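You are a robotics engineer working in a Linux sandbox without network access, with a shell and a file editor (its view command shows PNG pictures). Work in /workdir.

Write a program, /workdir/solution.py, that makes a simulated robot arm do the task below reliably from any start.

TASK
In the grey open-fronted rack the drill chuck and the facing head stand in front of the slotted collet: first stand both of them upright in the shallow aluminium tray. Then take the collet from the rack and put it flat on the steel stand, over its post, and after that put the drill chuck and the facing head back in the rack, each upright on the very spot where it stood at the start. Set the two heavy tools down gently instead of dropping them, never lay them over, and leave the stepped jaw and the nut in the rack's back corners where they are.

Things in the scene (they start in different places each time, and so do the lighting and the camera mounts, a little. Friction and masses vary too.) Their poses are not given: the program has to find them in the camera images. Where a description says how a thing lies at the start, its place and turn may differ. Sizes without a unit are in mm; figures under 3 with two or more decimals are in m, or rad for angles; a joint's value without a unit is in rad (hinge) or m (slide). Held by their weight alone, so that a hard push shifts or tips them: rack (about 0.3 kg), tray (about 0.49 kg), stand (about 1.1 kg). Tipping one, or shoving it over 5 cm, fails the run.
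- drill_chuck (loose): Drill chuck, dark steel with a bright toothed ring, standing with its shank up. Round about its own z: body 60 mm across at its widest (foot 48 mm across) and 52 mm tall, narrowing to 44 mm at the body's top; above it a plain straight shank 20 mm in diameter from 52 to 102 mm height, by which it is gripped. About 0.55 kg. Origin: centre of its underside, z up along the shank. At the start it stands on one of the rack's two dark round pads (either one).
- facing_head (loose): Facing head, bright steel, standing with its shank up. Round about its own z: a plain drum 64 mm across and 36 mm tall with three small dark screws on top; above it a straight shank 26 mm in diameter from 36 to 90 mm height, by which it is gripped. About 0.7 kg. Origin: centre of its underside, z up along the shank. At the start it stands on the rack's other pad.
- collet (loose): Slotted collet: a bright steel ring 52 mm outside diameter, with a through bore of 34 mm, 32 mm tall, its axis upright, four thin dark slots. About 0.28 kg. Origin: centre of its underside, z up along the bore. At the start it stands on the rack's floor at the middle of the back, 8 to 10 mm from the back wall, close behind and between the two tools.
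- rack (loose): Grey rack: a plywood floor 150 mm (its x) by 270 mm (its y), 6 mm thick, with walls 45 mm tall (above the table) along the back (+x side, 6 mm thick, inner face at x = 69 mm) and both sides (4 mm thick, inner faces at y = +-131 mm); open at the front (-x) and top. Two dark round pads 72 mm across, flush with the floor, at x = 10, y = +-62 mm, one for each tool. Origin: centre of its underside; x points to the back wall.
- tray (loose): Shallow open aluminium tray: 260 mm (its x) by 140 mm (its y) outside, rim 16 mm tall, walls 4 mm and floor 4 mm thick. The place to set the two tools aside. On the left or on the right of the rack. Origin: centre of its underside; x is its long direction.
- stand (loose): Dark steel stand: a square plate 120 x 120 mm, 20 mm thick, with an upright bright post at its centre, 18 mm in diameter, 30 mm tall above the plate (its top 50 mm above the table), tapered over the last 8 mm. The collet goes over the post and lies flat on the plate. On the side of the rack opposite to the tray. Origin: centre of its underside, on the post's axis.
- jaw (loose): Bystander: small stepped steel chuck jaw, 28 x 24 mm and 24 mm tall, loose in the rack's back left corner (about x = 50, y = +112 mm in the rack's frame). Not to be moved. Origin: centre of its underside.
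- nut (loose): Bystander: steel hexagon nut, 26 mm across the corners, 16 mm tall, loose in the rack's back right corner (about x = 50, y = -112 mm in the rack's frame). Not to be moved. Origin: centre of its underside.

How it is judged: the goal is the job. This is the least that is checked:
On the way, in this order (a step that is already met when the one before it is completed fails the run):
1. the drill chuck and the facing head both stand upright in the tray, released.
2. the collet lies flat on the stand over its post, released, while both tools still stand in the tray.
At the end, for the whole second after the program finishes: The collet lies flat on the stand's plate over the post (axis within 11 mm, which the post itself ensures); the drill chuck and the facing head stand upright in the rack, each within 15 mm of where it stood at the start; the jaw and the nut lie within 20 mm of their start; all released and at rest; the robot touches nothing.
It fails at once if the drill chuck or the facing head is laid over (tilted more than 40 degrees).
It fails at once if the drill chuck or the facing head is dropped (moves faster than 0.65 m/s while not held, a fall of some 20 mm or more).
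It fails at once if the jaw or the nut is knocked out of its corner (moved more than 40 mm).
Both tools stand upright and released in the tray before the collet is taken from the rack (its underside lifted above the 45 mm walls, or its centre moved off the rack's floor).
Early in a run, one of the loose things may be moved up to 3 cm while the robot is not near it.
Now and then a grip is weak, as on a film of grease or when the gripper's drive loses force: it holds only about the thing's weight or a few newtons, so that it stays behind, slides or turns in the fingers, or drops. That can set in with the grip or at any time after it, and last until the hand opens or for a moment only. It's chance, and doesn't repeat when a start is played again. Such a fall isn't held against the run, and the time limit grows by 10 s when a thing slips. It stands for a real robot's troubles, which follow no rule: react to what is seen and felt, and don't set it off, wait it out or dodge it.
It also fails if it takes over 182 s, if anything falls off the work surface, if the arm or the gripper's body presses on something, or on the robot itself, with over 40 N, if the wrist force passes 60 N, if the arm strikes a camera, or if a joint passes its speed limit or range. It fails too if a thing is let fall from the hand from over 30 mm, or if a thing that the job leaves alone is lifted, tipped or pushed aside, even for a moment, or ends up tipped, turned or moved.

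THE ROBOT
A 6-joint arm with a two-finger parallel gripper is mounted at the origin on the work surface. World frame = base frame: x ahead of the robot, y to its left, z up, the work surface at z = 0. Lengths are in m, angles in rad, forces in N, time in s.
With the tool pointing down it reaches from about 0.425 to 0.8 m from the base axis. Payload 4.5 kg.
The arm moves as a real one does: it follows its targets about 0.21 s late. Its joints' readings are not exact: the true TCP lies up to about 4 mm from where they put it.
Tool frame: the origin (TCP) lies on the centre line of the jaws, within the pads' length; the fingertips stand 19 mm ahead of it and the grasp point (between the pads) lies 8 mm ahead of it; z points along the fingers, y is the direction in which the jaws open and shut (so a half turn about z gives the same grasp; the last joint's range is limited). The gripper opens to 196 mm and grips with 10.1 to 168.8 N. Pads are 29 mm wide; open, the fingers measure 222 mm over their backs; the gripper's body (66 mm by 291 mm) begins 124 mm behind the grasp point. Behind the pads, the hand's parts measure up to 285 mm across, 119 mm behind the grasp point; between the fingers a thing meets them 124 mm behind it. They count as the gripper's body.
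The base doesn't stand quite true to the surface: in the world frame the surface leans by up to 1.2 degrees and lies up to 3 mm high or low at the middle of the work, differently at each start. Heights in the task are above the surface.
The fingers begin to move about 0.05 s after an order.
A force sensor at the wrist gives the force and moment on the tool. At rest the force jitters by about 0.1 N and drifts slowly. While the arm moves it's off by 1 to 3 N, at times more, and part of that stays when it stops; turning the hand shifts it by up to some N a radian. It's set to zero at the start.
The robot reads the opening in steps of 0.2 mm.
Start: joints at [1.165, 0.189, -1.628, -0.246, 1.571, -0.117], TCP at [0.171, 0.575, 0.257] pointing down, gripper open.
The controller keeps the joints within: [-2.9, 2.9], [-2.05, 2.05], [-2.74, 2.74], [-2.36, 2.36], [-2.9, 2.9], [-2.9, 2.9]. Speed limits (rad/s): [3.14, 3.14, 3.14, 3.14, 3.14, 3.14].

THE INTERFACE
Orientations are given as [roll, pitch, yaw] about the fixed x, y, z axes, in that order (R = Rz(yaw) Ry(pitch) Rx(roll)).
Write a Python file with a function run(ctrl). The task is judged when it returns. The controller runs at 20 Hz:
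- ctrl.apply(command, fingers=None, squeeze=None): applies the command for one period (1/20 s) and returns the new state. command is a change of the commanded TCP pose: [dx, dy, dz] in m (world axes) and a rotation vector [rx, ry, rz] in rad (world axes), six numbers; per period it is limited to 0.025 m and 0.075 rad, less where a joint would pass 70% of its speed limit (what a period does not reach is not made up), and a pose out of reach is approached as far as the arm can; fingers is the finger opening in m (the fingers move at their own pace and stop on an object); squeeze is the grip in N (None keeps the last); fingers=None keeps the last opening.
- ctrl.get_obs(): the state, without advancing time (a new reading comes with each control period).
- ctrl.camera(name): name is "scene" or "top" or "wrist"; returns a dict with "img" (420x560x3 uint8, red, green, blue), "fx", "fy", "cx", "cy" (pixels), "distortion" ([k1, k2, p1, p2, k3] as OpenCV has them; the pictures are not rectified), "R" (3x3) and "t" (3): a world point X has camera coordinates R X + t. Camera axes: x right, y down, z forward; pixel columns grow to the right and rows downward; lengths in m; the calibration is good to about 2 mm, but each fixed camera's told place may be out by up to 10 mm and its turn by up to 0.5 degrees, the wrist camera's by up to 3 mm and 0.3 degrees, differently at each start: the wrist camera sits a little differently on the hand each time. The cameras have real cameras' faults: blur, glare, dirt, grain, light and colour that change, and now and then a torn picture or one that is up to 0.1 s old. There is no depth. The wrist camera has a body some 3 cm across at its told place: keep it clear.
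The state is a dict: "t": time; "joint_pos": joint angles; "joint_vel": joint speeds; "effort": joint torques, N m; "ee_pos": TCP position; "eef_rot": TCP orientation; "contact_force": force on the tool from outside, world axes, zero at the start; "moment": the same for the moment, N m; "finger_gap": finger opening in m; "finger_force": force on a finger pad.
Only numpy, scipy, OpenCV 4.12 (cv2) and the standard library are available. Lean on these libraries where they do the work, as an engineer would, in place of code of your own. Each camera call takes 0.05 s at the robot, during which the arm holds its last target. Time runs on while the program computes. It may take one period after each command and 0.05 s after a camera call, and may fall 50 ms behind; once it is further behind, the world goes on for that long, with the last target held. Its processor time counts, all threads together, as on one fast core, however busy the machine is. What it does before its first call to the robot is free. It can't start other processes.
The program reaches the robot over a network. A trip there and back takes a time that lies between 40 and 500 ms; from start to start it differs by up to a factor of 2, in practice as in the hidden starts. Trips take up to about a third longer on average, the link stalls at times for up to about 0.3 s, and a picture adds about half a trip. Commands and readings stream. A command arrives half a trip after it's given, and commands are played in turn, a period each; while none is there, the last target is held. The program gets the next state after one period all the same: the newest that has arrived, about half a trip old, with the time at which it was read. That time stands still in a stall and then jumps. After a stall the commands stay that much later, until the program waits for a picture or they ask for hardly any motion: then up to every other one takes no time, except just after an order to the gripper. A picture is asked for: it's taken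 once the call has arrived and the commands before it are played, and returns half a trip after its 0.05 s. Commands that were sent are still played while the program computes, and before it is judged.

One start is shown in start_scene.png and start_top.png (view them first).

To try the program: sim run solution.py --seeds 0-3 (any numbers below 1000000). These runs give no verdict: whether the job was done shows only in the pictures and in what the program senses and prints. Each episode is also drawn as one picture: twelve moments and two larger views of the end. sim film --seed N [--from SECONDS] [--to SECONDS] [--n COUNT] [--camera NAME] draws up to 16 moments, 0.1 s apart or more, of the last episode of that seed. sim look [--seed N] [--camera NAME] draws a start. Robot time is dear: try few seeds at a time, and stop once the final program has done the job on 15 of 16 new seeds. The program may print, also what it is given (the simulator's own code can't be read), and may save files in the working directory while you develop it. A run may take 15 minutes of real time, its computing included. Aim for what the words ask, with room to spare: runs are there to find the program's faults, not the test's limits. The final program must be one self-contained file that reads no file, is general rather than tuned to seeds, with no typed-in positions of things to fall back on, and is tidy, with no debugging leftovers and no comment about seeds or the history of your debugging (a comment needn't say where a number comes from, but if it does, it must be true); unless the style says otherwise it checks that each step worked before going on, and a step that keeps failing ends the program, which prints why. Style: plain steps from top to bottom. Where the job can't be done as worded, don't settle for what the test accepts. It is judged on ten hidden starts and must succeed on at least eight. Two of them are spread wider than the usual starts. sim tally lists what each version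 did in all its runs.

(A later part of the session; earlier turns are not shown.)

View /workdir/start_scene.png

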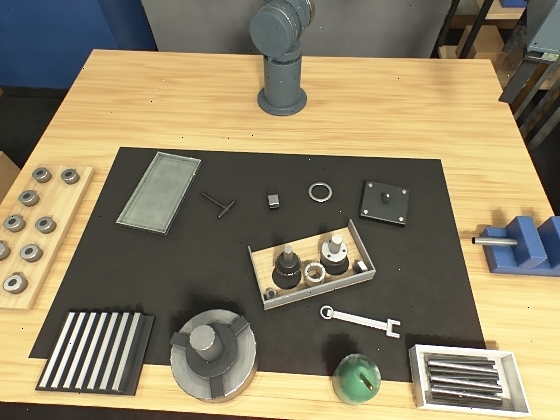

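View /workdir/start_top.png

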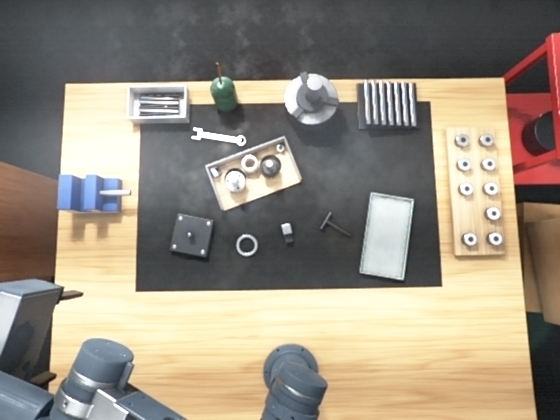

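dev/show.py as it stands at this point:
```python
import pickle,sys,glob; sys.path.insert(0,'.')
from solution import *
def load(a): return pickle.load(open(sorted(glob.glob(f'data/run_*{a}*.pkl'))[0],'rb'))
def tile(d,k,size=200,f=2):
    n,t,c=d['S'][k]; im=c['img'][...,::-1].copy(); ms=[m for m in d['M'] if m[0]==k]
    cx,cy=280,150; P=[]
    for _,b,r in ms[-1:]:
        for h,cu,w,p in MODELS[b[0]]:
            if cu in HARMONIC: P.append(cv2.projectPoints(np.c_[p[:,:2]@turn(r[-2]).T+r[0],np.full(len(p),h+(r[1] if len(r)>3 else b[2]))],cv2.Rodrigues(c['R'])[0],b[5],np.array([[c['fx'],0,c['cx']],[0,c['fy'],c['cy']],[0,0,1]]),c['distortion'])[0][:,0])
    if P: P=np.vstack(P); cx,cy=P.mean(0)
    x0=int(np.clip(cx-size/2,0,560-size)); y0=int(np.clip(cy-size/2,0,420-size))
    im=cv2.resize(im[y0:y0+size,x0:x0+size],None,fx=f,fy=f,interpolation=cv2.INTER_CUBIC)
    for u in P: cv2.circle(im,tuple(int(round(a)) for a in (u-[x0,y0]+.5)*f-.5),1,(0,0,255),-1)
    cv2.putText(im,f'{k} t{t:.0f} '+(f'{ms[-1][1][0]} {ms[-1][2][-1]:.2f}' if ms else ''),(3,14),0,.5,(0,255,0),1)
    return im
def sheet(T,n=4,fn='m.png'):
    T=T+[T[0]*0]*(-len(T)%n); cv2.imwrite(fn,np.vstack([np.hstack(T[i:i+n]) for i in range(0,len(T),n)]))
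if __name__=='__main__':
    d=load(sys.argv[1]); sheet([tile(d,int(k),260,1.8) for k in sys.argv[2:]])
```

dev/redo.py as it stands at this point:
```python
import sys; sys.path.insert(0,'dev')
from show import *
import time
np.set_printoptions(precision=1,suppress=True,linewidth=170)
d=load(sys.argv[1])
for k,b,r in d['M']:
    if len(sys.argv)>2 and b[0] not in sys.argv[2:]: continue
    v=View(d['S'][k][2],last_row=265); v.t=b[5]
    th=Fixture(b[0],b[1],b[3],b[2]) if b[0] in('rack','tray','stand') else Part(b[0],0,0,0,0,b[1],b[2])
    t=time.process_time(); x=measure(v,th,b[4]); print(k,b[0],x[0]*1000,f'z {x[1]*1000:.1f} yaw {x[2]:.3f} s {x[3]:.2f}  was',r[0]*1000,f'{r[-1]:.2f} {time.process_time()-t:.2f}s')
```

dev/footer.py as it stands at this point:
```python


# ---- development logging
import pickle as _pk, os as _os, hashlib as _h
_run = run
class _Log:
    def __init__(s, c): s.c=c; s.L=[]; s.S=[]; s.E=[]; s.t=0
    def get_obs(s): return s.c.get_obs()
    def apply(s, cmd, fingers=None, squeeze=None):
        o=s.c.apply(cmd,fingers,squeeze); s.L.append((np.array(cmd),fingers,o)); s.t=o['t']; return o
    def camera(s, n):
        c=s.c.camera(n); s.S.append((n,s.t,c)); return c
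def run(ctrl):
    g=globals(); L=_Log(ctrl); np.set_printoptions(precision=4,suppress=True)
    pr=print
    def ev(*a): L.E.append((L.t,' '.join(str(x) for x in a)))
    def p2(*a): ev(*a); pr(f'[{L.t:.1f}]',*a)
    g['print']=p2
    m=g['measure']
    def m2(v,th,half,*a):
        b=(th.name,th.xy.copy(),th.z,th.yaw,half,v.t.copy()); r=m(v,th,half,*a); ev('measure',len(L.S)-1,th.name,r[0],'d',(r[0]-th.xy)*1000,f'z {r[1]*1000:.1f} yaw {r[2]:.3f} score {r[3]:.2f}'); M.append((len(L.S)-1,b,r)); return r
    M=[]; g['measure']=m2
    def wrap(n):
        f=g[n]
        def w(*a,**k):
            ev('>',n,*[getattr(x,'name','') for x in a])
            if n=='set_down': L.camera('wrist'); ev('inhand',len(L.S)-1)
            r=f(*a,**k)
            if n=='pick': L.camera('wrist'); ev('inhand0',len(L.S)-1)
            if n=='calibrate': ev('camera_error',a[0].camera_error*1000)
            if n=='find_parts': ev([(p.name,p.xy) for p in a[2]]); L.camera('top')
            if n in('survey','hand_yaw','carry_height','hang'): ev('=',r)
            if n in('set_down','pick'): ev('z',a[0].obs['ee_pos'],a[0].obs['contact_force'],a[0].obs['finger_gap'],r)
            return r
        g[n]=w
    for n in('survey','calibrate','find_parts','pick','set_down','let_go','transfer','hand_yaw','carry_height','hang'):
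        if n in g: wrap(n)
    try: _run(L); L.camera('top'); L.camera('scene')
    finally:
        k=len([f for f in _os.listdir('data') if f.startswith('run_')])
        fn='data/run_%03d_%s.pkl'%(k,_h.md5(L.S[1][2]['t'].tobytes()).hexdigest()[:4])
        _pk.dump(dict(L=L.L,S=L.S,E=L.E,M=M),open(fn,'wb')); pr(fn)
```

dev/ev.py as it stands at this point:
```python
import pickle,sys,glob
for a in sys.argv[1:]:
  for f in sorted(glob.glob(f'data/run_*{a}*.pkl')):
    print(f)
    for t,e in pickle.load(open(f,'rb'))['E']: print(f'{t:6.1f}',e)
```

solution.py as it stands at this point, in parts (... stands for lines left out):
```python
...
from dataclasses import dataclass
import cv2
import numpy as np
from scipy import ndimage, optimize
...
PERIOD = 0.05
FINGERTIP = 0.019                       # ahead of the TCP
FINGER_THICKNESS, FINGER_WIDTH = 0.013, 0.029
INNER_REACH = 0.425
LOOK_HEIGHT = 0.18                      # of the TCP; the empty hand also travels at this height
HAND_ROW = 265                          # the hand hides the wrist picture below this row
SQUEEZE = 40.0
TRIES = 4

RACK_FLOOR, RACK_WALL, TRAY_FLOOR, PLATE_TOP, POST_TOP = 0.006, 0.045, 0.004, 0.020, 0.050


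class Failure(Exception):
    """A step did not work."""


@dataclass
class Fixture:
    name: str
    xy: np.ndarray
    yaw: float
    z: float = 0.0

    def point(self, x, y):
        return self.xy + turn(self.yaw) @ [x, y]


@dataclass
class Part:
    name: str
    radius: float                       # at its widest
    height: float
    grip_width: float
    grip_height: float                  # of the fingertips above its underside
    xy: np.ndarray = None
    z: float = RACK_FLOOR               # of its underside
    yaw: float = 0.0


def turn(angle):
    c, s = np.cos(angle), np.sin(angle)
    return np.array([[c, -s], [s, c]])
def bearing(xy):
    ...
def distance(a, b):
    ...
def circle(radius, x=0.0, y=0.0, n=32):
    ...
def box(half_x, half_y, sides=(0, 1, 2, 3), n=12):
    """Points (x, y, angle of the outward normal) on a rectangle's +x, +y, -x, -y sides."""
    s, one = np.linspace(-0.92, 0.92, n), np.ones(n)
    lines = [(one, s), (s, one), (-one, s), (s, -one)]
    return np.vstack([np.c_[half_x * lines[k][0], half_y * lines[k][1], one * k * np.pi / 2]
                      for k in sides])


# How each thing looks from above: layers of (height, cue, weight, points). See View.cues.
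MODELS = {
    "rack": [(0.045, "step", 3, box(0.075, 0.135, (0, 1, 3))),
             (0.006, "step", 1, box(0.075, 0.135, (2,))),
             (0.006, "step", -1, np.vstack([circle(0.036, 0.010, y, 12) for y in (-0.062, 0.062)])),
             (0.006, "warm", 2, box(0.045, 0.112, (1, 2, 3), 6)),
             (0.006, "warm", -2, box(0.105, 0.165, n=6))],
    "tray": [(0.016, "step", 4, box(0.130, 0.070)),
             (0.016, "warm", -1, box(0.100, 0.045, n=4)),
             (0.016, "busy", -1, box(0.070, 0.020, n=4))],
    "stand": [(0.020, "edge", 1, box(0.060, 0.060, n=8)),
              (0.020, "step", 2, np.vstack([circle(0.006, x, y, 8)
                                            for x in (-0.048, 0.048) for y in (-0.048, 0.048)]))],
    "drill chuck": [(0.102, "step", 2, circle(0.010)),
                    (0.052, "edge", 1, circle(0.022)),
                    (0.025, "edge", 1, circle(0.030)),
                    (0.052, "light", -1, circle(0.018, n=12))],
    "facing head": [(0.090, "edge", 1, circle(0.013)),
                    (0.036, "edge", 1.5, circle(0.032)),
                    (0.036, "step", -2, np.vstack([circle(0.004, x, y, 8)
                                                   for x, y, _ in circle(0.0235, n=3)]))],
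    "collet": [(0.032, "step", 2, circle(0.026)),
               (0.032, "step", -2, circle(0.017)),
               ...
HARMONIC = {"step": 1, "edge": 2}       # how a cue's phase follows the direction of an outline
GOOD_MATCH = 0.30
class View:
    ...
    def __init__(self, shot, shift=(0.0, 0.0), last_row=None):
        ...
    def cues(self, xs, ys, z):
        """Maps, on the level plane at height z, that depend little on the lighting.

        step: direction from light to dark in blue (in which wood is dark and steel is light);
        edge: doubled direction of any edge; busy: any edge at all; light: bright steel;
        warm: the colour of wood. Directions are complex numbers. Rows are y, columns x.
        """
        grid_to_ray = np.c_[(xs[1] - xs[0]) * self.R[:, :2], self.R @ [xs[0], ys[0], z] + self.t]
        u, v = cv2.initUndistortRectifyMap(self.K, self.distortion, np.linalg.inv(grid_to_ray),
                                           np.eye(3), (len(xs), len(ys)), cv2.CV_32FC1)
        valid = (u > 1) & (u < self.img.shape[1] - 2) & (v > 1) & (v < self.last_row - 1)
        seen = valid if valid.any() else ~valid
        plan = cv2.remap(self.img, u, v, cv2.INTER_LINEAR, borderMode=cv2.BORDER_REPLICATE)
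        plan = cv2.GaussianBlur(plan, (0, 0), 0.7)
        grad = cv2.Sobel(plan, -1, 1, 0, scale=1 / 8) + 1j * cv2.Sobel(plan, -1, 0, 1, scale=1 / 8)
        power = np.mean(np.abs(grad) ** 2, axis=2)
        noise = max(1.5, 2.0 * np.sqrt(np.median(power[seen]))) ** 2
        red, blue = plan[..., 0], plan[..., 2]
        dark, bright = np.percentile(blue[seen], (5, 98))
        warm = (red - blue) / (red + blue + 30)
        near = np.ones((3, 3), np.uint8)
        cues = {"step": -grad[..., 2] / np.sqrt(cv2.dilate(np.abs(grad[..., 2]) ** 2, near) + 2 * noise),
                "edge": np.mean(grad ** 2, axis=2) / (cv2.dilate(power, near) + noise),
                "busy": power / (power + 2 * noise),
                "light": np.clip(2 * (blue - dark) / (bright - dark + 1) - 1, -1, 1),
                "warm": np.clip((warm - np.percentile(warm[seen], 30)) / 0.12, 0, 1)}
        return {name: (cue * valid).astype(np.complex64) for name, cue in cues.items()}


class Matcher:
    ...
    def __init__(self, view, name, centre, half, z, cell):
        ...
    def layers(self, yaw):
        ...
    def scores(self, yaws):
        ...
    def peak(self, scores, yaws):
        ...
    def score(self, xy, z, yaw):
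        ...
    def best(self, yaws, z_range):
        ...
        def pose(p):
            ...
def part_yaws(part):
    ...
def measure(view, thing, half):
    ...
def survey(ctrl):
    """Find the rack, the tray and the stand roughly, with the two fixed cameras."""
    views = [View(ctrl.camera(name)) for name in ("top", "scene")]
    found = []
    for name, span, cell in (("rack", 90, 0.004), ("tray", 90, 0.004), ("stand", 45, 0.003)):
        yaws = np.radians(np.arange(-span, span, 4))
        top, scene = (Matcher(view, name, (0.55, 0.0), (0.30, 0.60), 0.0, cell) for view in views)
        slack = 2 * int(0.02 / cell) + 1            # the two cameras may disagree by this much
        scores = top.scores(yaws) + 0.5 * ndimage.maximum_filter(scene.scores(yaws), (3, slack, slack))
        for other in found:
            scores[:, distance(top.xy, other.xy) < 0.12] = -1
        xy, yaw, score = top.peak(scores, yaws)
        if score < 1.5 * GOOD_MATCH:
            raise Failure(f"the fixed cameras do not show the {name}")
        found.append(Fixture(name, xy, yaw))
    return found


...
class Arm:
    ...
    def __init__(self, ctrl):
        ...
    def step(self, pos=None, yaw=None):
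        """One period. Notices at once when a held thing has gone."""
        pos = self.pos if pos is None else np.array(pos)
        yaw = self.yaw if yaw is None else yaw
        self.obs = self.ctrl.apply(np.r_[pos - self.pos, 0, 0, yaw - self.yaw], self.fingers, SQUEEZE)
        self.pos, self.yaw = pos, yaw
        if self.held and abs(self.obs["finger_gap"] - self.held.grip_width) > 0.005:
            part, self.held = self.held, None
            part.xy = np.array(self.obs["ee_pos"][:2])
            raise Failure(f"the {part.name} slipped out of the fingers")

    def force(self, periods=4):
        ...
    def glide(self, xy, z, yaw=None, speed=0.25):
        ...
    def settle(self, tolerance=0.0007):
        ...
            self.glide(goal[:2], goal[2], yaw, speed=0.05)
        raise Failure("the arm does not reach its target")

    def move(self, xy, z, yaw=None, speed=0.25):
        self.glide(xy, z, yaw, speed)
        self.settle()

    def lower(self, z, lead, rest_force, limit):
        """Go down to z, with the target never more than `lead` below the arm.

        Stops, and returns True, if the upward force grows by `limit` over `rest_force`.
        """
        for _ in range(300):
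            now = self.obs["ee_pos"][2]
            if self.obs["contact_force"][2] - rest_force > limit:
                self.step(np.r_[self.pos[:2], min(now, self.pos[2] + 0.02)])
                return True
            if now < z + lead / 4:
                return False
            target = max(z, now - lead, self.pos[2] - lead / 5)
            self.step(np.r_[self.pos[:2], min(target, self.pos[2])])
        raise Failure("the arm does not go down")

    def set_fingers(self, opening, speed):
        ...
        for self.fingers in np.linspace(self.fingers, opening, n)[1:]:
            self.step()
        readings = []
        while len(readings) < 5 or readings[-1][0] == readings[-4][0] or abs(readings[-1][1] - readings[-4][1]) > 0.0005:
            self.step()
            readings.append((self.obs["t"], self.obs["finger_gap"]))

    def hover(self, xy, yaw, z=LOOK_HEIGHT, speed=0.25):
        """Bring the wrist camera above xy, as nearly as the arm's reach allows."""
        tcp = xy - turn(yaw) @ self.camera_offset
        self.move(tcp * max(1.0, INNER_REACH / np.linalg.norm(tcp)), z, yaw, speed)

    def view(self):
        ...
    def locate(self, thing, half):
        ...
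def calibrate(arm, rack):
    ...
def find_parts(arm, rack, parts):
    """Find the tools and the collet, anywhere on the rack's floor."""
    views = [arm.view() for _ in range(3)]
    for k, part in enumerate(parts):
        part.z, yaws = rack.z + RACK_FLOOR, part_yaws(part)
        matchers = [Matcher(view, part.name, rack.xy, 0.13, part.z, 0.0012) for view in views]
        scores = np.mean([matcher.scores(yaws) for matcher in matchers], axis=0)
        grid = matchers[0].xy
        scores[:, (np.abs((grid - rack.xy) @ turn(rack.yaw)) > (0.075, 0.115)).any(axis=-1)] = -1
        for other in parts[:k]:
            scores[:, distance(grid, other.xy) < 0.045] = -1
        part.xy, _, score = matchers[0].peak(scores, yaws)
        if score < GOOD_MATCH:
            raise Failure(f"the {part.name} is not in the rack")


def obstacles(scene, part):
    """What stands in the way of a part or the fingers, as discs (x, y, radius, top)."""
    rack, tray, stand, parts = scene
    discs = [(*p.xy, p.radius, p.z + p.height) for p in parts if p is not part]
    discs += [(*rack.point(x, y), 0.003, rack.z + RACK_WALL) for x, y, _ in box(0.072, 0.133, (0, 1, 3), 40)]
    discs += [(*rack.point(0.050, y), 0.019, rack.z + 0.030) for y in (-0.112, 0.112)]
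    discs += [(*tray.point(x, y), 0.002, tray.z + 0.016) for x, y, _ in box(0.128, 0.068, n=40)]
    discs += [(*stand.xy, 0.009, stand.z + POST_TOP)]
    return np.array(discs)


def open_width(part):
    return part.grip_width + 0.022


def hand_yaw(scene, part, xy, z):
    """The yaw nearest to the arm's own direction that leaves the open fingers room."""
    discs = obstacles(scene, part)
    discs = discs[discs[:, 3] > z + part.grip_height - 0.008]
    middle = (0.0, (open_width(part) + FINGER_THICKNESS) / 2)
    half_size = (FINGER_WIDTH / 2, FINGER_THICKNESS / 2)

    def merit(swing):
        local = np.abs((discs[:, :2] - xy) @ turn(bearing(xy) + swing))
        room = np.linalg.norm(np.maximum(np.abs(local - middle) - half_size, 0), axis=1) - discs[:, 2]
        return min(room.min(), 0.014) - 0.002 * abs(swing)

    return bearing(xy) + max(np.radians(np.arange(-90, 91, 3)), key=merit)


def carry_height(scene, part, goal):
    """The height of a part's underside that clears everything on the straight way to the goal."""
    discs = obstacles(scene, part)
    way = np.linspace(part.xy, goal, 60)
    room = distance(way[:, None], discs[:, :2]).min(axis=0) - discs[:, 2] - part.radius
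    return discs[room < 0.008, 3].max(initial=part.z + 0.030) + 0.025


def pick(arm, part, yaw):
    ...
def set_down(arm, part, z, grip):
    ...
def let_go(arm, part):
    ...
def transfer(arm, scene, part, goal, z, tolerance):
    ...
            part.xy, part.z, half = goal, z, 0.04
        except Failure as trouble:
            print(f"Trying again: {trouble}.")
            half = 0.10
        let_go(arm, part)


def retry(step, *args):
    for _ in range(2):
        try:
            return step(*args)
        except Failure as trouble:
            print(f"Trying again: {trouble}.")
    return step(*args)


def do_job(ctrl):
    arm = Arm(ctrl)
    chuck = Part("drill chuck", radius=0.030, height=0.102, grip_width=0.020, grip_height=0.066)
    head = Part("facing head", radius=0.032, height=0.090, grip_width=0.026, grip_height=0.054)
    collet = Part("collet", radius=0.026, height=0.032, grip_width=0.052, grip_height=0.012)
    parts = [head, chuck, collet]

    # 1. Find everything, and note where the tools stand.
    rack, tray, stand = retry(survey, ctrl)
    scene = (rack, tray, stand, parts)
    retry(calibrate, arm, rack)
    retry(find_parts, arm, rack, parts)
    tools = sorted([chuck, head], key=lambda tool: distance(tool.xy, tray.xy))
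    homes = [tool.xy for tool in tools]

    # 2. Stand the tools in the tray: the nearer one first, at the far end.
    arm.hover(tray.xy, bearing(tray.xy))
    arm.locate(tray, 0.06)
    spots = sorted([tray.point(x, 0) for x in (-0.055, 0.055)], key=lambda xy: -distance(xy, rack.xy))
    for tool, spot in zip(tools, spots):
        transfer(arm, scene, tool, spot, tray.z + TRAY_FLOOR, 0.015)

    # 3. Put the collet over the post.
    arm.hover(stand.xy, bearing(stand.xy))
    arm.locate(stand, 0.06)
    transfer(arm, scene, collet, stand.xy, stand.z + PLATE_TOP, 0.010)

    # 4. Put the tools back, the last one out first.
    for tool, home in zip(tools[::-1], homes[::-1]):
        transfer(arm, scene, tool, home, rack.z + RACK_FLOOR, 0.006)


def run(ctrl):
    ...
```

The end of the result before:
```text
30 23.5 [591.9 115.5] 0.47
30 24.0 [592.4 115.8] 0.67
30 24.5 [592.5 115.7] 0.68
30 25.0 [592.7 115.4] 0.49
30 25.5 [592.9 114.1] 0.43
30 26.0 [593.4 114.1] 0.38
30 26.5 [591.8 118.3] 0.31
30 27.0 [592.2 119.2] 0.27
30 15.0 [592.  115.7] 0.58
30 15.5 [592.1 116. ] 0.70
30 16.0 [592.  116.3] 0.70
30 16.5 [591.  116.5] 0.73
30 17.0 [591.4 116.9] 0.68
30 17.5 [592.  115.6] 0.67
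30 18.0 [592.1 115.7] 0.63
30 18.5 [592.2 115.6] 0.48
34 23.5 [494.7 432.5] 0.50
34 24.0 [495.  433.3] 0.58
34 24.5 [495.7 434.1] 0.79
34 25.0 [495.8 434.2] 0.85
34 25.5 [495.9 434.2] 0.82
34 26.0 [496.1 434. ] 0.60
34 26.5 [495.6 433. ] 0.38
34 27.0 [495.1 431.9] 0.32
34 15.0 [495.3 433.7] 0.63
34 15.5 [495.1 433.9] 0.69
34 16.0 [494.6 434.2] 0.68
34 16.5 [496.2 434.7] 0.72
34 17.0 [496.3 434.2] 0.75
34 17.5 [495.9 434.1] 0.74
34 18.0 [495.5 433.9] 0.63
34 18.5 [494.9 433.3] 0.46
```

```bash
cd /workdir; python3 - <<'E'
import sys; sys.path.insert(0,'dev')
from show import *
d=load('004')
a,b=d['S'][1][2],d['S'][2][2]
cv2.imwrite('m.png',np.vstack([cv2.resize(a['img'][40:230,40:440,::-1],None,fx=3,fy=3,interpolation=cv2.INTER_CUBIC),cv2.resize(b['img'][200:420,160:560,::-1],None,fx=3,fy=3,interpolation=cv2.INTER_CUBIC)]))
E
```

View /workdir/m.png

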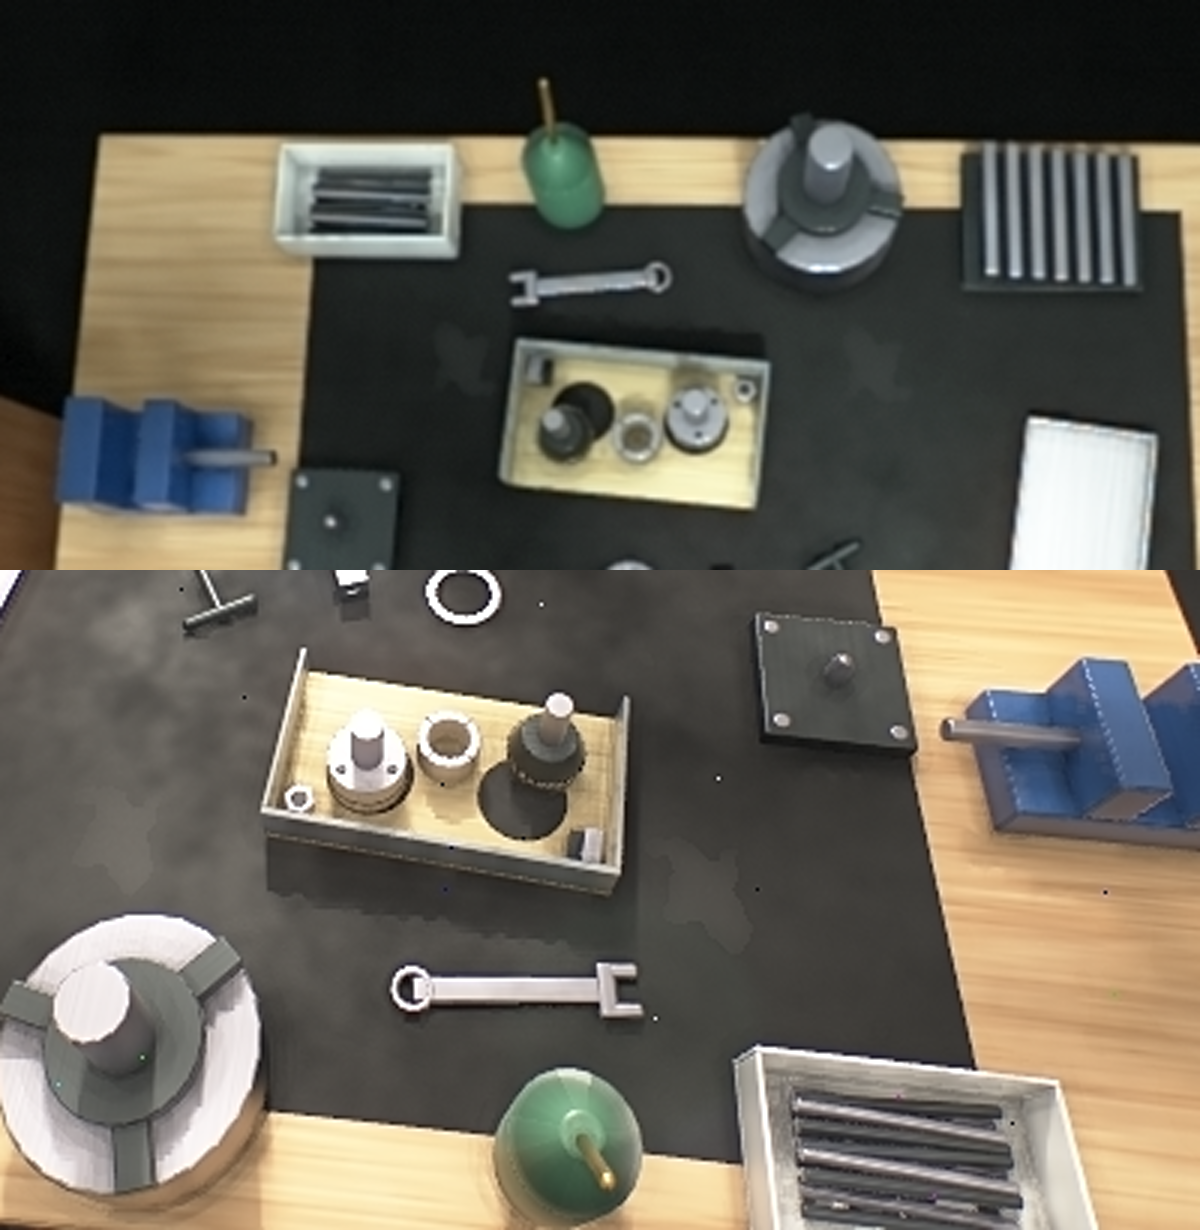

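```bash
cd /workdir; python3 - <<'E'
import sys; sys.path.insert(0,'dev')
from show import *
d=load('004')
a,b=d['S'][1][2],d['S'][2][2]
def n(c,u): return cv2.undistortPoints(np.array([[u]],float),np.array([[c['fx'],0,c['cx']],[0,c['fy'],c['cy']],[0,0,1]]),c['distortion'])[0,0]
for nm,p,q in(('chuck top',(830,143),(92,1003)),('spout',(543,82),(606,1181)),('can top',(553,140),(583,1130)),('vise',(146,402),(1170,793)),('rod',(273,457),(948,729)),('jaw',(897,205),(5,1000))):
    X=cv2.triangulatePoints(np.c_[a['R'],a['t']],np.c_[b['R'],b['t']],n(a,(p[0]/3+40,p[1]/3+40)),n(b,(q[0]/3+160,(q[1]-570)/3+200))); print(nm,(X[:3]/X[3]).T.round(3))
E
```

```text
chuck top [[ 0.847 -0.08   0.176]]
spout [[0.907 0.201 0.18 ]]
can top [[0.875 0.199 0.122]]
vise [[0.609 0.613 0.096]]
rod [[0.557 0.488 0.069]]
jaw [[ 0.827 -0.162  0.077]]
```

```bash
cd /workdir; python3 - <<'E'
s=open('solution.py').read()
def rep(a,b):
    global s
    assert s.count(a)==1,a
    s=s.replace(a,b)
rep('''    "tray": [(0.016, "step", 4, box(0.130, 0.070)),
             (0.016, "warm", -1, box(0.100, 0.045, n=4)),
             (0.016, "busy", -1, box(0.070, 0.020, n=4))],''','''    "tray": [(0.016, "step", 2, box(0.130, 0.070)),
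             (0.016, "edge", 1, box(0.130, 0.070))],''')
rep("for x in (-0.048, 0.048) for y in (-0.048, 0.048)","for x in (-0.046, 0.046) for y in (-0.046, 0.046)")
rep('circle(0.022)),','circle(0.023)),')
rep('''2, circle(0.026)),
               (0.032, "step", -2, circle(0.017)),''','''2, circle(0.0247)),
               (0.032, "step", -2, circle(0.0175)),''')
rep('''                "busy": power / (power + 2 * noise),
''','')
rep('''edge: doubled direction of any edge; busy: any edge at all; light: bright steel;
        warm: the colour of wood. Directions''','''edge: doubled direction of any edge; light: bright steel; warm: the colour of wood.
        Directions''')
rep('(("rack", 90,','(("rack", 76,')
rep("score < 1.5 * GOOD_MATCH","score < 1.3 * GOOD_MATCH")
rep('''@dataclass
class Fixture:''','''class BadGrip(Failure):
    """The hand does not hold the part, so it is safe to open it."""


@dataclass
class Fixture:''')
rep('''        return self.xy + turn(self.yaw) @ [x, y]
''','''        return self.xy + turn(self.yaw) @ [x, y]

    def local(self, xy):
        return (xy - self.xy) @ turn(self.yaw)

    def covers(self, xy):
        return (np.abs(self.local(xy)) < FOOTPRINT[self.name]).all(axis=-1)

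    @property
    def floor(self):
        return self.z + FLOOR[self.name]
''')
rep('''RACK_FLOOR, RACK_WALL, TRAY_FLOOR, PLATE_TOP, POST_TOP = 0.006, 0.045, 0.004, 0.020, 0.050
''','''FOOTPRINT = {"rack": (0.075, 0.135), "tray": (0.130, 0.070), "stand": (0.060, 0.060)}    # half sizes
FLOOR = {"rack": 0.006, "tray": 0.004, "stand": 0.020}      # where things stand, above the table
RACK_WALL, TRAY_RIM, POST_TOP = 0.045, 0.016, 0.050
''')
rep("z: float = RACK_FLOOR               #","z: float = 0.0                      #")
rep('raise Failure(f"the {part.name} slipped','raise BadGrip(f"the {part.name} slipped')
a=s.index("    def lower(self"); b=s.index("    def hover(")
s=s[:a]+'''    def lower(self, z, lead, rest_force):
        """Go down to z, with the target never more than `lead` below the arm.

        Stops, and returns True, on a contact: an upward force that stays when the arm is still.
        """
        for _ in range(400):
            now = self.obs["ee_pos"][2]
            if self.obs["contact_force"][2] - rest_force > CONTACT_FORCE:
                self.step(np.r_[self.pos[:2], now - 0.0005])
                if self.force(6)[2] - rest_force > 0.7 * CONTACT_FORCE:
                    return True
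            elif now < z + lead / 4:
                return False
            else:
                target = max(z, now - lead, self.pos[2] - lead / 5)
                self.step(np.r_[self.pos[:2], min(target, self.pos[2])])
        raise Failure("the arm does not go down")

    def set_fingers(self, opening, speed, expected):
        """Move the fingers gently towards an opening; tells if they come to the expected one."""
        n = int(abs(opening - self.fingers) / speed / PERIOD) + 2
        for self.fingers in np.linspace(self.fingers, opening, n)[1:]:
            self.step()
        gaps = []
        for _ in range(30):
            self.step()
            gaps.append(self.obs["finger_gap"])
            if len(gaps) >= 3 and np.allclose(gaps[-3:], expected, atol=0.003):
                return True
        return False

'''+s[b:]
rep("TRIES = 4","CONTACT_FORCE = 6.0\nTRIES = 4")
rep("part.z, yaws = rack.z + RACK_FLOOR,","part.z, yaws = rack.floor,")
rep("scores[:, (np.abs((grid - rack.xy) @ turn(rack.yaw)) > (0.075, 0.115)).any(axis=-1)] = -1","scores[:, ~rack.covers(grid)] = -1")
rep("tray.z + 0.016","tray.z + TRAY_RIM")
a=s.index("def hand_yaw"); b=s.index("def carry_height")
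s=s[:a]+'''def hand_yaw(scene, part, xy, z):
    """A yaw that leaves the open fingers room, and keeps the wide hand above the rack if it can."""
    rack = scene[0]
    best = rack.yaw if rack.covers(xy) else bearing(xy)
    discs = obstacles(scene, part)
    discs = discs[discs[:, 3] > z + part.grip_height - 0.008]
    middle = (0.0, (open_width(part) + FINGER_THICKNESS) / 2)
    half_size = (FINGER_WIDTH / 2, FINGER_THICKNESS / 2)

    def merit(yaw):
        local = np.abs((discs[:, :2] - xy) @ turn(yaw))
        room = np.linalg.norm(np.maximum(np.abs(local - middle) - half_size, 0), axis=1) - discs[:, 2]
        return min(room.min(), 0.014) - 0.002 * abs(yaw - best)

    return max(bearing(xy) + np.radians(np.arange(-90, 91, 3)), key=merit)


'''+s[b:]
a=s.index("def pick(");b=s.index("def retry(")
s=s[:a]+'''def look_at(arm, scene, part, half):
    """Measure a part from above. If it has strayed, see what it stands on and look again."""
    expected = part.xy
    arm.hover(part.xy, bearing(part.xy))
    arm.locate(part, half)
    if distance(part.xy, expected) > 0.012:
        fixtures = sorted(scene[:3], key=lambda fixture: distance(fixture.xy, part.xy))
        part.z = next((fixture.floor for fixture in fixtures if fixture.covers(part.xy)), fixtures[0].z)
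        arm.hover(part.xy, bearing(part.xy))
        arm.locate(part, 0.04)


def pick(arm, scene, part):
    """Come down round a part and close the fingers on it."""
    arm.fingers = open_width(part)
    arm.glide(part.xy, 0.15, hand_yaw(scene, part, part.xy, part.z))
    arm.glide(part.xy, part.z + max(part.height, RACK_WALL) + FINGERTIP + 0.010)
    arm.settle(0.0015)
    if arm.lower(part.z + part.grip_height + FINGERTIP, 0.009, arm.force()[2]):
        raise BadGrip(f"the fingers met something on the way to the {part.name}")
    arm.settle()
    if not arm.set_fingers(part.grip_width - 0.010, 0.05, expected=part.grip_width):
        raise BadGrip(f"the fingers did not close on the {part.name}")
    arm.fingers, arm.held = 0.0, part


def carry(arm, scene, part, xy, z):
    """Take the held part up, across and down until it touches something.

    Tells whether it then stands on the surface at height z, allowing that it may have slid
    down in the fingers.
    """
    grip = part.grip_height + FINGERTIP
    height = carry_height(scene, part, xy) + grip
    arm.glide(arm.pos[:2], height, speed=0.1)
    arm.settle(0.005)
    arm.move(xy, height, hand_yaw(scene, part, xy, z), speed=0.17)
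    rest = arm.force()[2]
    touched = arm.lower(z + grip + 0.007, 0.008, rest) or arm.lower(z + grip - 0.020, 0.002, rest)
    return touched and arm.pos[2] - grip - z < part.height - part.grip_height


def let_go(arm, part):
    """Open the fingers and take the hand straight up."""
    arm.held, arm.fingers = None, arm.obs["finger_gap"]
    if not arm.set_fingers(open_width(part), 0.08, expected=open_width(part)):
        raise Failure("the fingers do not open")
    arm.glide(arm.pos[:2], LOOK_HEIGHT, speed=0.15)


def transfer(arm, scene, part, fixture, spot, tolerance):
    """Put a part on a spot of a fixture, and see that it stands there."""
    look_at(arm, scene, part, 0.04)
    for _ in range(TRIES):
        search = 0.04
        try:
            pick(arm, scene, part)
            if carry(arm, scene, part, fixture.point(*spot), fixture.floor):
                part.xy, part.z = fixture.point(*spot), fixture.floor
            else:
                print(f"The {part.name} does not seat on the {fixture.name}; taking it back.")
                origin, part.xy = part.xy, arm.pos[:2]
                if not carry(arm, scene, part, origin, part.z):
                    raise Failure(f"the {part.name} cannot be set down")
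                part.xy = origin
        except BadGrip as trouble:
            print(f"Trying again: {trouble}.")
            search = 0.11
        let_go(arm, part)
        look_at(arm, scene, part, search)
        if distance(part.xy, fixture.point(*spot)) < tolerance:
            return
        inspect(arm, fixture)
        look_at(arm, scene, part, 0.04)
    raise Failure(f"the {part.name} is still not in its place after {TRIES} tries")


def inspect(arm, fixture):
    """Measure a fixture from above."""
    arm.hover(fixture.xy, bearing(fixture.xy))
    arm.locate(fixture, 0.06)


'''+s[b:]
a=s.index("    homes = [tool.xy");b=s.index("def run(")
s=s[:a]+'''    homes = [rack.local(tool.xy) for tool in tools]

    # 2. Stand the tools in the tray: the nearer one first, at the far end.
    retry(inspect, arm, tray)
    spots = sorted([(-0.055, 0), (0.055, 0)], key=lambda spot: -distance(tray.point(*spot), rack.xy))
    for tool, spot in zip(tools, spots):
        transfer(arm, scene, tool, tray, spot, tolerance=0.015)

    # 3. Put the collet over the post.
    retry(inspect, arm, stand)
    transfer(arm, scene, collet, stand, (0, 0), tolerance=0.010)

    # 4. Put the tools back, the last one out first.
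    retry(inspect, arm, rack)
    for tool, home in zip(tools[::-1], homes[::-1]):
        transfer(arm, scene, tool, rack, home, tolerance=0.006)


'''+s[b:]
open('solution.py','w').write(s)
s=open('dev/footer.py').read()
rep("            if n=='set_down': L.camera('wrist'); ev('inhand',len(L.S)-1)\n","")
rep("            if n=='pick': L.camera('wrist'); ev('inhand0',len(L.S)-1)\n","")
s=s.replace("'set_down'","'carry'")
rep("ev('z',a[0].obs['ee_pos'],","ev('z',a[0].obs['ee_pos'],'dz %.1f'%(1000*(a[0].pos[2]-a[2].grip_height-.019-(a[4] if n=='carry' else a[2].z))),")
rep("if n in('survey','hand_yaw','carry_height','hang'): ev('=',r)","if n in('hand_yaw','carry_height'): ev('=',round(r,3))\n            if n=='survey': ev([(f.name,f.xy,round(float(f.yaw),2)) for f in r])")
rep("; L.camera('top')\n","; L.camera('scene')\n")
open('dev/footer.py','w').write(s)
E
for r in 002 003; do python3 dev/redo.py $r tray; done; python3 dev/redo.py 004 tray stand collet "drill chuck"
cat > dev/t_survey.py <<'E'
import sys; sys.path.insert(0,'dev')
from show import *
from multiprocessing import Pool
def rep(views):
    txt='';found=[]
    for name, span, cell in (("rack", 76, 0.004), ("tray", 90, 0.004), ("stand", 45, 0.003)):
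        yaws = np.radians(np.arange(-span, span, 4))
        ms=[Matcher(v, name, (0.55, 0.0), (0.30, 0.60), 0.0, cell) for v in views]; top=ms[0]
        S=top.scores(yaws); sl=2*int(.02/cell)+1
        if len(ms)>1: S=S+.5*ndimage.maximum_filter(ms[1].scores(yaws),(3,sl,sl))
        for o in found: S[:,distance(top.xy,o)<.12]=-1
        xy,y,sc=top.peak(S,yaws); found.append(xy); sec=S.max(0)[distance(top.xy,xy)>.06].max()
        txt+=f' | {name} {xy[0]:.2f},{xy[1]:+.2f},{np.degrees(y):+3.0f} {sc:.2f}/{sec:.2f}'+(' !!' if sc-sec<.12 else '')
    return txt
def run_(f):
    d=pickle.load(open(f,'rb')); return f+rep([View(d['S'][k][2]) for k in(1,2)])
def look(s):
    c=load('000')['S'][1][2]; return str(s)+rep([View(dict(c,img=cv2.imread(f'data/look/top_{s}.png')[...,::-1]))])
with Pool(4) as p:
    for t in p.map(run_,sorted(glob.glob('data/run_*'))): print(t)
    if len(sys.argv)>1:
        for t in p.map(look,range(100,148)): print(t)
E
python3 dev/t_survey.py 1
```

```text
13 tray [ 385.9 -404.3] z -11.3 yaw -0.134 s 0.82  was [ 390.1 -404.6] 0.27 0.04s
14 tray [ 385.9 -404.2] z -11.3 yaw -0.137 s 0.82  was [ 382.8 -403.2] 0.26 0.03s
15 tray [ 385.9 -404.3] z -11.2 yaw -0.133 s 0.82  was [ 382.9 -403.2] 0.26 0.03s
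16 tray [ 385.9 -404.2] z -11.3 yaw -0.134 s 0.82  was [ 382.8 -403.3] 0.26 0.03s
17 tray [ 385.9 -404.3] z -11.3 yaw -0.134 s 0.82  was [ 382.8 -403.3] 0.26 0.03s
13 tray [ 463.8 -347.2] z -11.6 yaw -0.183 s 0.88  was [ 467.7 -349.5] 0.25 0.04s
14 tray [ 463.8 -347.3] z -11.7 yaw -0.183 s 0.88  was [ 467.8 -349.5] 0.25 0.04s
15 tray [ 463.7 -347.2] z -11.5 yaw -0.182 s 0.88  was [ 467.8 -349.5] 0.25 0.03s
16 tray [ 463.8 -347.3] z -11.7 yaw -0.183 s 0.88  was [ 467.8 -349.5] 0.25 0.03s
17 tray [ 463.8 -347.2] z -11.6 yaw -0.182 s 0.88  was [ 467.5 -349.3] 0.25 0.03s
13 tray [ 478. -340.] z -2.0 yaw -0.129 s 0.91  was [ 477.9 -340. ] 0.59 0.03s
14 tray [ 478. -340.] z -2.0 yaw -0.129 s 0.91  was [ 478.  -340.1] 0.59 0.03s
21 drill chuck [594.2 192.6] z 0.8 yaw 0.001 s 0.63  was [594.2 192.8] 0.60 0.02s
22 drill chuck [594.2 192.5] z 0.8 yaw 0.010 s 0.64  was [594.2 192.7] 0.60 0.02s
25 drill chuck [ 533.5 -346.9] z 2.0 yaw 0.039 s 0.59  was [ 534.  -347.1] 0.56 0.02s
26 drill chuck [ 533.5 -346.9] z 2.0 yaw 0.034 s 0.59  was [ 534.  -347.1] 0.55 0.03s
27 stand [493.7 431.9] z -7.7 yaw -0.023 s 0.80  was [493.7 431.4] 0.80 0.02s
28 stand [493.8 431.8] z -7.4 yaw -0.022 s 0.79  was [493.7 431.4] 0.79 0.02s
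29 collet [592.4 115.6] z 0.8 yaw -0.033 s 0.78  was [591.4 117.1] 0.61 0.01s
30 collet [592.4 115.5] z 0.8 yaw -0.035 s 0.77  was [592.4 114.2] 0.60 0.01s
31 collet [592.4 115.6] z 0.8 yaw -0.034 s 0.76  was [592.3 114.3] 0.59 0.01s
34 collet [495.9 433.7] z 0.5 yaw 0.017 s 0.72  was [495.9 434.3] 0.87 0.01s
35 collet [496.  433.7] z 0.5 yaw 0.018 s 0.73  was [495.8 434.3] 0.87 0.01s
36 drill chuck [ 533.6 -346.9] z 2.0 yaw 0.044 s 0.57  was [ 534.  -346.9] 0.55 0.02s
37 drill chuck [ 533.8 -346.9] z 2.0 yaw -0.006 s 0.57  was [ 534. -347.] 0.54 0.02s
40 drill chuck [595.2 192.5] z 0.8 yaw 0.001 s 0.64  was [595.3 192.5] 0.61 0.02s
41 drill chuck [595.2 192.5] z 0.8 yaw -0.009 s 0.65  was [595.2 192.5] 0.62 0.02s
data/run_000_014c.pkl | rack 0.56,-0.05, +8 0.93/0.39 | tray 0.42,-0.29, -2 1.34/0.76 | stand 0.52,+0.42, +3 1.18/0.53
data/run_001_3009.pkl | rack 0.61,+0.14, +4 0.86/0.37 | tray 0.46,+0.43,-10 0.86/0.63 | stand 0.44,-0.40,-17 0.95/0.52
data/run_002_a2d4.pkl | rack 0.63,-0.11,-20 0.87/0.41 | tray 0.41,-0.41,-10 0.96/0.66 | stand 0.53,+0.38, +3 1.05/0.51
data/run_003_65e4.pkl | rack 0.59,-0.10,-36 0.81/0.39 | tray 0.47,-0.35,-10 1.17/0.66 | stand 0.48,+0.30,-21 1.13/0.53
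data/run_004_8c5d.pkl | rack 0.60,+0.12, -4 0.85/0.39 | tray 0.48,-0.36, -6 1.16/0.65 | stand 0.49,+0.43, -1 1.18/0.56
100 | rack 0.66,-0.04, -8 0.58/0.26 | tray 0.41,+0.31,+10 0.82/0.62 | stand 0.56,-0.30,-13 0.76/0.37
101 | rack 0.56,+0.07, -4 0.48/0.28 | tray 0.43,-0.24, -6 0.65/0.47 | stand 0.51,+0.33, +7 0.67/0.32
102 | rack 0.55,+0.11, -4 0.67/0.26 | tray 0.49,-0.30, +2 0.86/0.59 | stand 0.41,+0.32, -9 0.72/0.37
103 | rack 0.55,+0.10, +4 0.46/0.27 | tray 0.45,+0.39, +2 0.61/0.61 !! | stand 0.42,-0.38,+15 0.72/0.32
104 | rack 0.62,-0.01, -8 0.52/0.24 | tray 0.51,+0.34, -2 0.64/0.53 !! | stand 0.44,-0.31, -1 0.77/0.40
105 | rack 0.62,+0.11, -8 0.39/0.23 | tray 0.38,-0.42, -2 0.77/0.50 | stand 0.40,+0.38,+11 0.83/0.40
106 | rack 0.62,-0.03, -4 0.67/0.26 | tray 0.49,+0.32, -6 0.89/0.47 | stand 0.52,-0.40,-25 0.71/0.37
107 | rack 0.57,-0.00, +0 0.68/0.28 | tray 0.39,-0.34,+10 0.79/0.53 | stand 0.45,+0.27,-17 0.78/0.35
108 | rack 0.59,-0.08, -8 0.49/0.24 | tray 0.40,-0.35, +6 0.69/0.50 | stand 0.37,+0.31, -1 0.79/0.38
109 | rack 0.64,-0.01, -4 0.57/0.27 | tray 0.61,+0.35, -2 0.61/0.56 !! | stand 0.55,-0.36, -1 0.74/0.38
110 | rack 0.61,+0.04,-12 0.56/0.32 | tray 0.58,+0.35, +2 0.80/0.49 | stand 0.44,-0.32,-13 0.67/0.37
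111 | rack 0.53,+0.02,+20 0.61/0.30 | tray 0.41,+0.29,+10 0.85/0.56 | stand 0.43,-0.26,+11 0.72/0.37
112 | rack 0.66,+0.01,-20 0.56/0.26 | tray 0.55,+0.40, -6 0.71/0.53 | stand 0.48,-0.37,+15 0.74/0.35
113 | rack 0.56,+0.02, +4 0.62/0.36 | tray 0.49,-0.30,-10 0.81/0.56 | stand 0.51,+0.34, +7 0.70/0.38
114 | rack 0.54,-0.04,+24 0.41/0.28 | tray 0.46,+0.30, -2 0.66/0.47 | stand 0.42,-0.31,-29 0.70/0.32
115 | rack 0.55,-0.08, -4 0.42/0.21 | tray 0.38,-0.39, -2 0.71/0.47 | stand 0.46,+0.33,-17 0.67/0.34
116 | rack 0.50,+0.04,+16 0.45/0.26 | tray 0.43,-0.42, +2 0.70/0.44 | stand 0.42,+0.41,-17 0.71/0.33
117 | rack 0.55,+0.01, +8 0.49/0.25 | tray 0.42,-0.35, -2 0.73/0.51 | stand 0.41,+0.27,-13 0.76/0.38
118 | rack 0.63,+0.05,-12 0.48/0.27 | tray 0.59,-0.40,+10 0.70/0.58 !! | stand 0.50,+0.28,+19 0.77/0.35
119 | rack 0.49,-0.07,-36 0.43/0.29 | tray 0.40,-0.34, -6 0.54/0.51 !! | stand 0.45,+0.44, -5 0.72/0.35
120 | rack 0.60,-0.07,-20 0.60/0.28 | tray 0.55,+0.27, -2 0.84/0.46 | stand 0.43,-0.30, -1 0.69/0.36
121 | rack 0.51,-0.08,-16 0.61/0.26 | tray 0.35,-0.36, -2 0.85/0.59 | stand 0.47,+0.43,+11 0.66/0.39
122 | rack 0.63,-0.04, -4 0.61/0.27 | tray 0.57,+0.42,-10 0.82/0.53 | stand 0.52,-0.34, +7 0.71/0.36
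123 | rack 0.65,-0.05,-16 0.59/0.28 | tray 0.39,-0.28, -6 0.84/0.51 | stand 0.59,+0.33,-17 0.80/0.38
124 | rack 0.59,+0.09,+16 0.53/0.33 | tray 0.43,+0.38, +2 0.74/0.44 | stand 0.43,-0.33,-21 0.76/0.40
125 | rack 0.56,+0.12,-20 0.56/0.28 | tray 0.48,-0.37,+10 0.76/0.44 | stand 0.37,+0.27,+15 0.76/0.32
126 | rack 0.59,+0.05,+20 0.51/0.28 | tray 0.41,+0.34,+10 0.88/0.61 | stand 0.50,-0.39,-25 0.72/0.37
127 | rack 0.56,+0.00, +8 0.54/0.28 | tray 0.41,+0.41, +6 0.79/0.51 | stand 0.43,-0.22,-21 0.78/0.38
128 | rack 0.55,+0.13,+32 0.59/0.33 | tray 0.48,+0.44, +6 0.74/0.50 | stand 0.45,-0.36, -9 0.77/0.35
129 | rack 0.62,-0.12, -4 0.63/0.28 | tray 0.47,-0.42, -2 0.79/0.55 | stand 0.38,+0.43,+27 0.77/0.42
130 | rack 0.51,+0.03,+16 0.60/0.26 | tray 0.47,+0.38, -2 0.87/0.55 | stand 0.42,-0.27,+15 0.73/0.41
131 | rack 0.60,+0.04,-24 0.64/0.31 | tray 0.53,+0.30, +2 0.80/0.53 | stand 0.52,-0.37,+11 0.77/0.41
132 | rack 0.54,+0.13,+40 0.61/0.29 | tray 0.44,+0.40,+10 0.73/0.52 | stand 0.45,-0.38,+27 0.79/0.39
133 | rack 0.58,-0.05, +4 0.63/0.35 | tray 0.53,-0.40,+10 0.66/0.47 | stand 0.41,+0.39,+11 0.75/0.38
134 | rack 0.53,-0.03, -4 0.50/0.26 | tray 0.45,+0.42, +2 0.67/0.50 | stand 0.47,-0.34, -9 0.69/0.38
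135 | rack 0.62,-0.01, -8 0.62/0.27 | tray 0.53,+0.26, -2 0.81/0.60 | stand 0.38,-0.19,-21 0.77/0.37
136 | rack 0.67,-0.03, +8 0.51/0.32 | tray 0.38,-0.28, -6 0.66/0.56 !! | stand 0.59,+0.37,-21 0.79/0.37
137 | rack 0.56,-0.05,-16 0.65/0.30 | tray 0.51,+0.38, -2 0.86/0.46 | stand 0.38,-0.28,+19 0.70/0.35
138 | rack 0.61,+0.04,-12 0.61/0.26 | tray 0.49,-0.28, -6 0.79/0.60 | stand 0.56,+0.40,-13 0.70/0.37
139 | rack 0.50,-0.08,-12 0.60/0.29 | tray 0.44,-0.34,-10 0.85/0.45 | stand 0.49,+0.39,-25 0.74/0.36
140 | rack 0.53,+0.04,+16 0.52/0.29 | tray 0.45,+0.48, -6 0.60/0.54 !! | stand 0.35,-0.36,+11 0.79/0.38
141 | rack 0.51,+0.12,+16 0.52/0.34 | tray 0.45,-0.30, -6 0.65/0.59 !! | stand 0.38,+0.41, -5 0.71/0.39
142 | rack 0.51,-0.14,+20 0.45/0.26 | tray 0.46,+0.39, -6 0.59/0.44 | stand 0.37,-0.28,+15 0.70/0.39
143 | rack 0.57,+0.01,+20 0.51/0.27 | tray 0.49,-0.36,-10 0.63/0.47 | stand 0.40,+0.30,+15 0.69/0.34
144 | rack 0.63,-0.02, -4 0.63/0.32 | tray 0.37,-0.28, +6 0.79/0.52 | stand 0.43,+0.23, -1 0.62/0.38
145 | rack 0.56,-0.05, -4 0.56/0.25 | tray 0.40,-0.38, +6 0.76/0.48 | stand 0.38,+0.25, -5 0.67/0.41
146 | rack 0.59,-0.10, -8 0.56/0.34 | tray 0.53,-0.36, +6 0.75/0.45 | stand 0.55,+0.24, -9 0.76/0.37
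147 | rack 0.58,-0.06, +4 0.59/0.28 | tray 0.51,+0.24, +2 0.80/0.48 | stand 0.42,-0.35,-21 0.65/0.37
```

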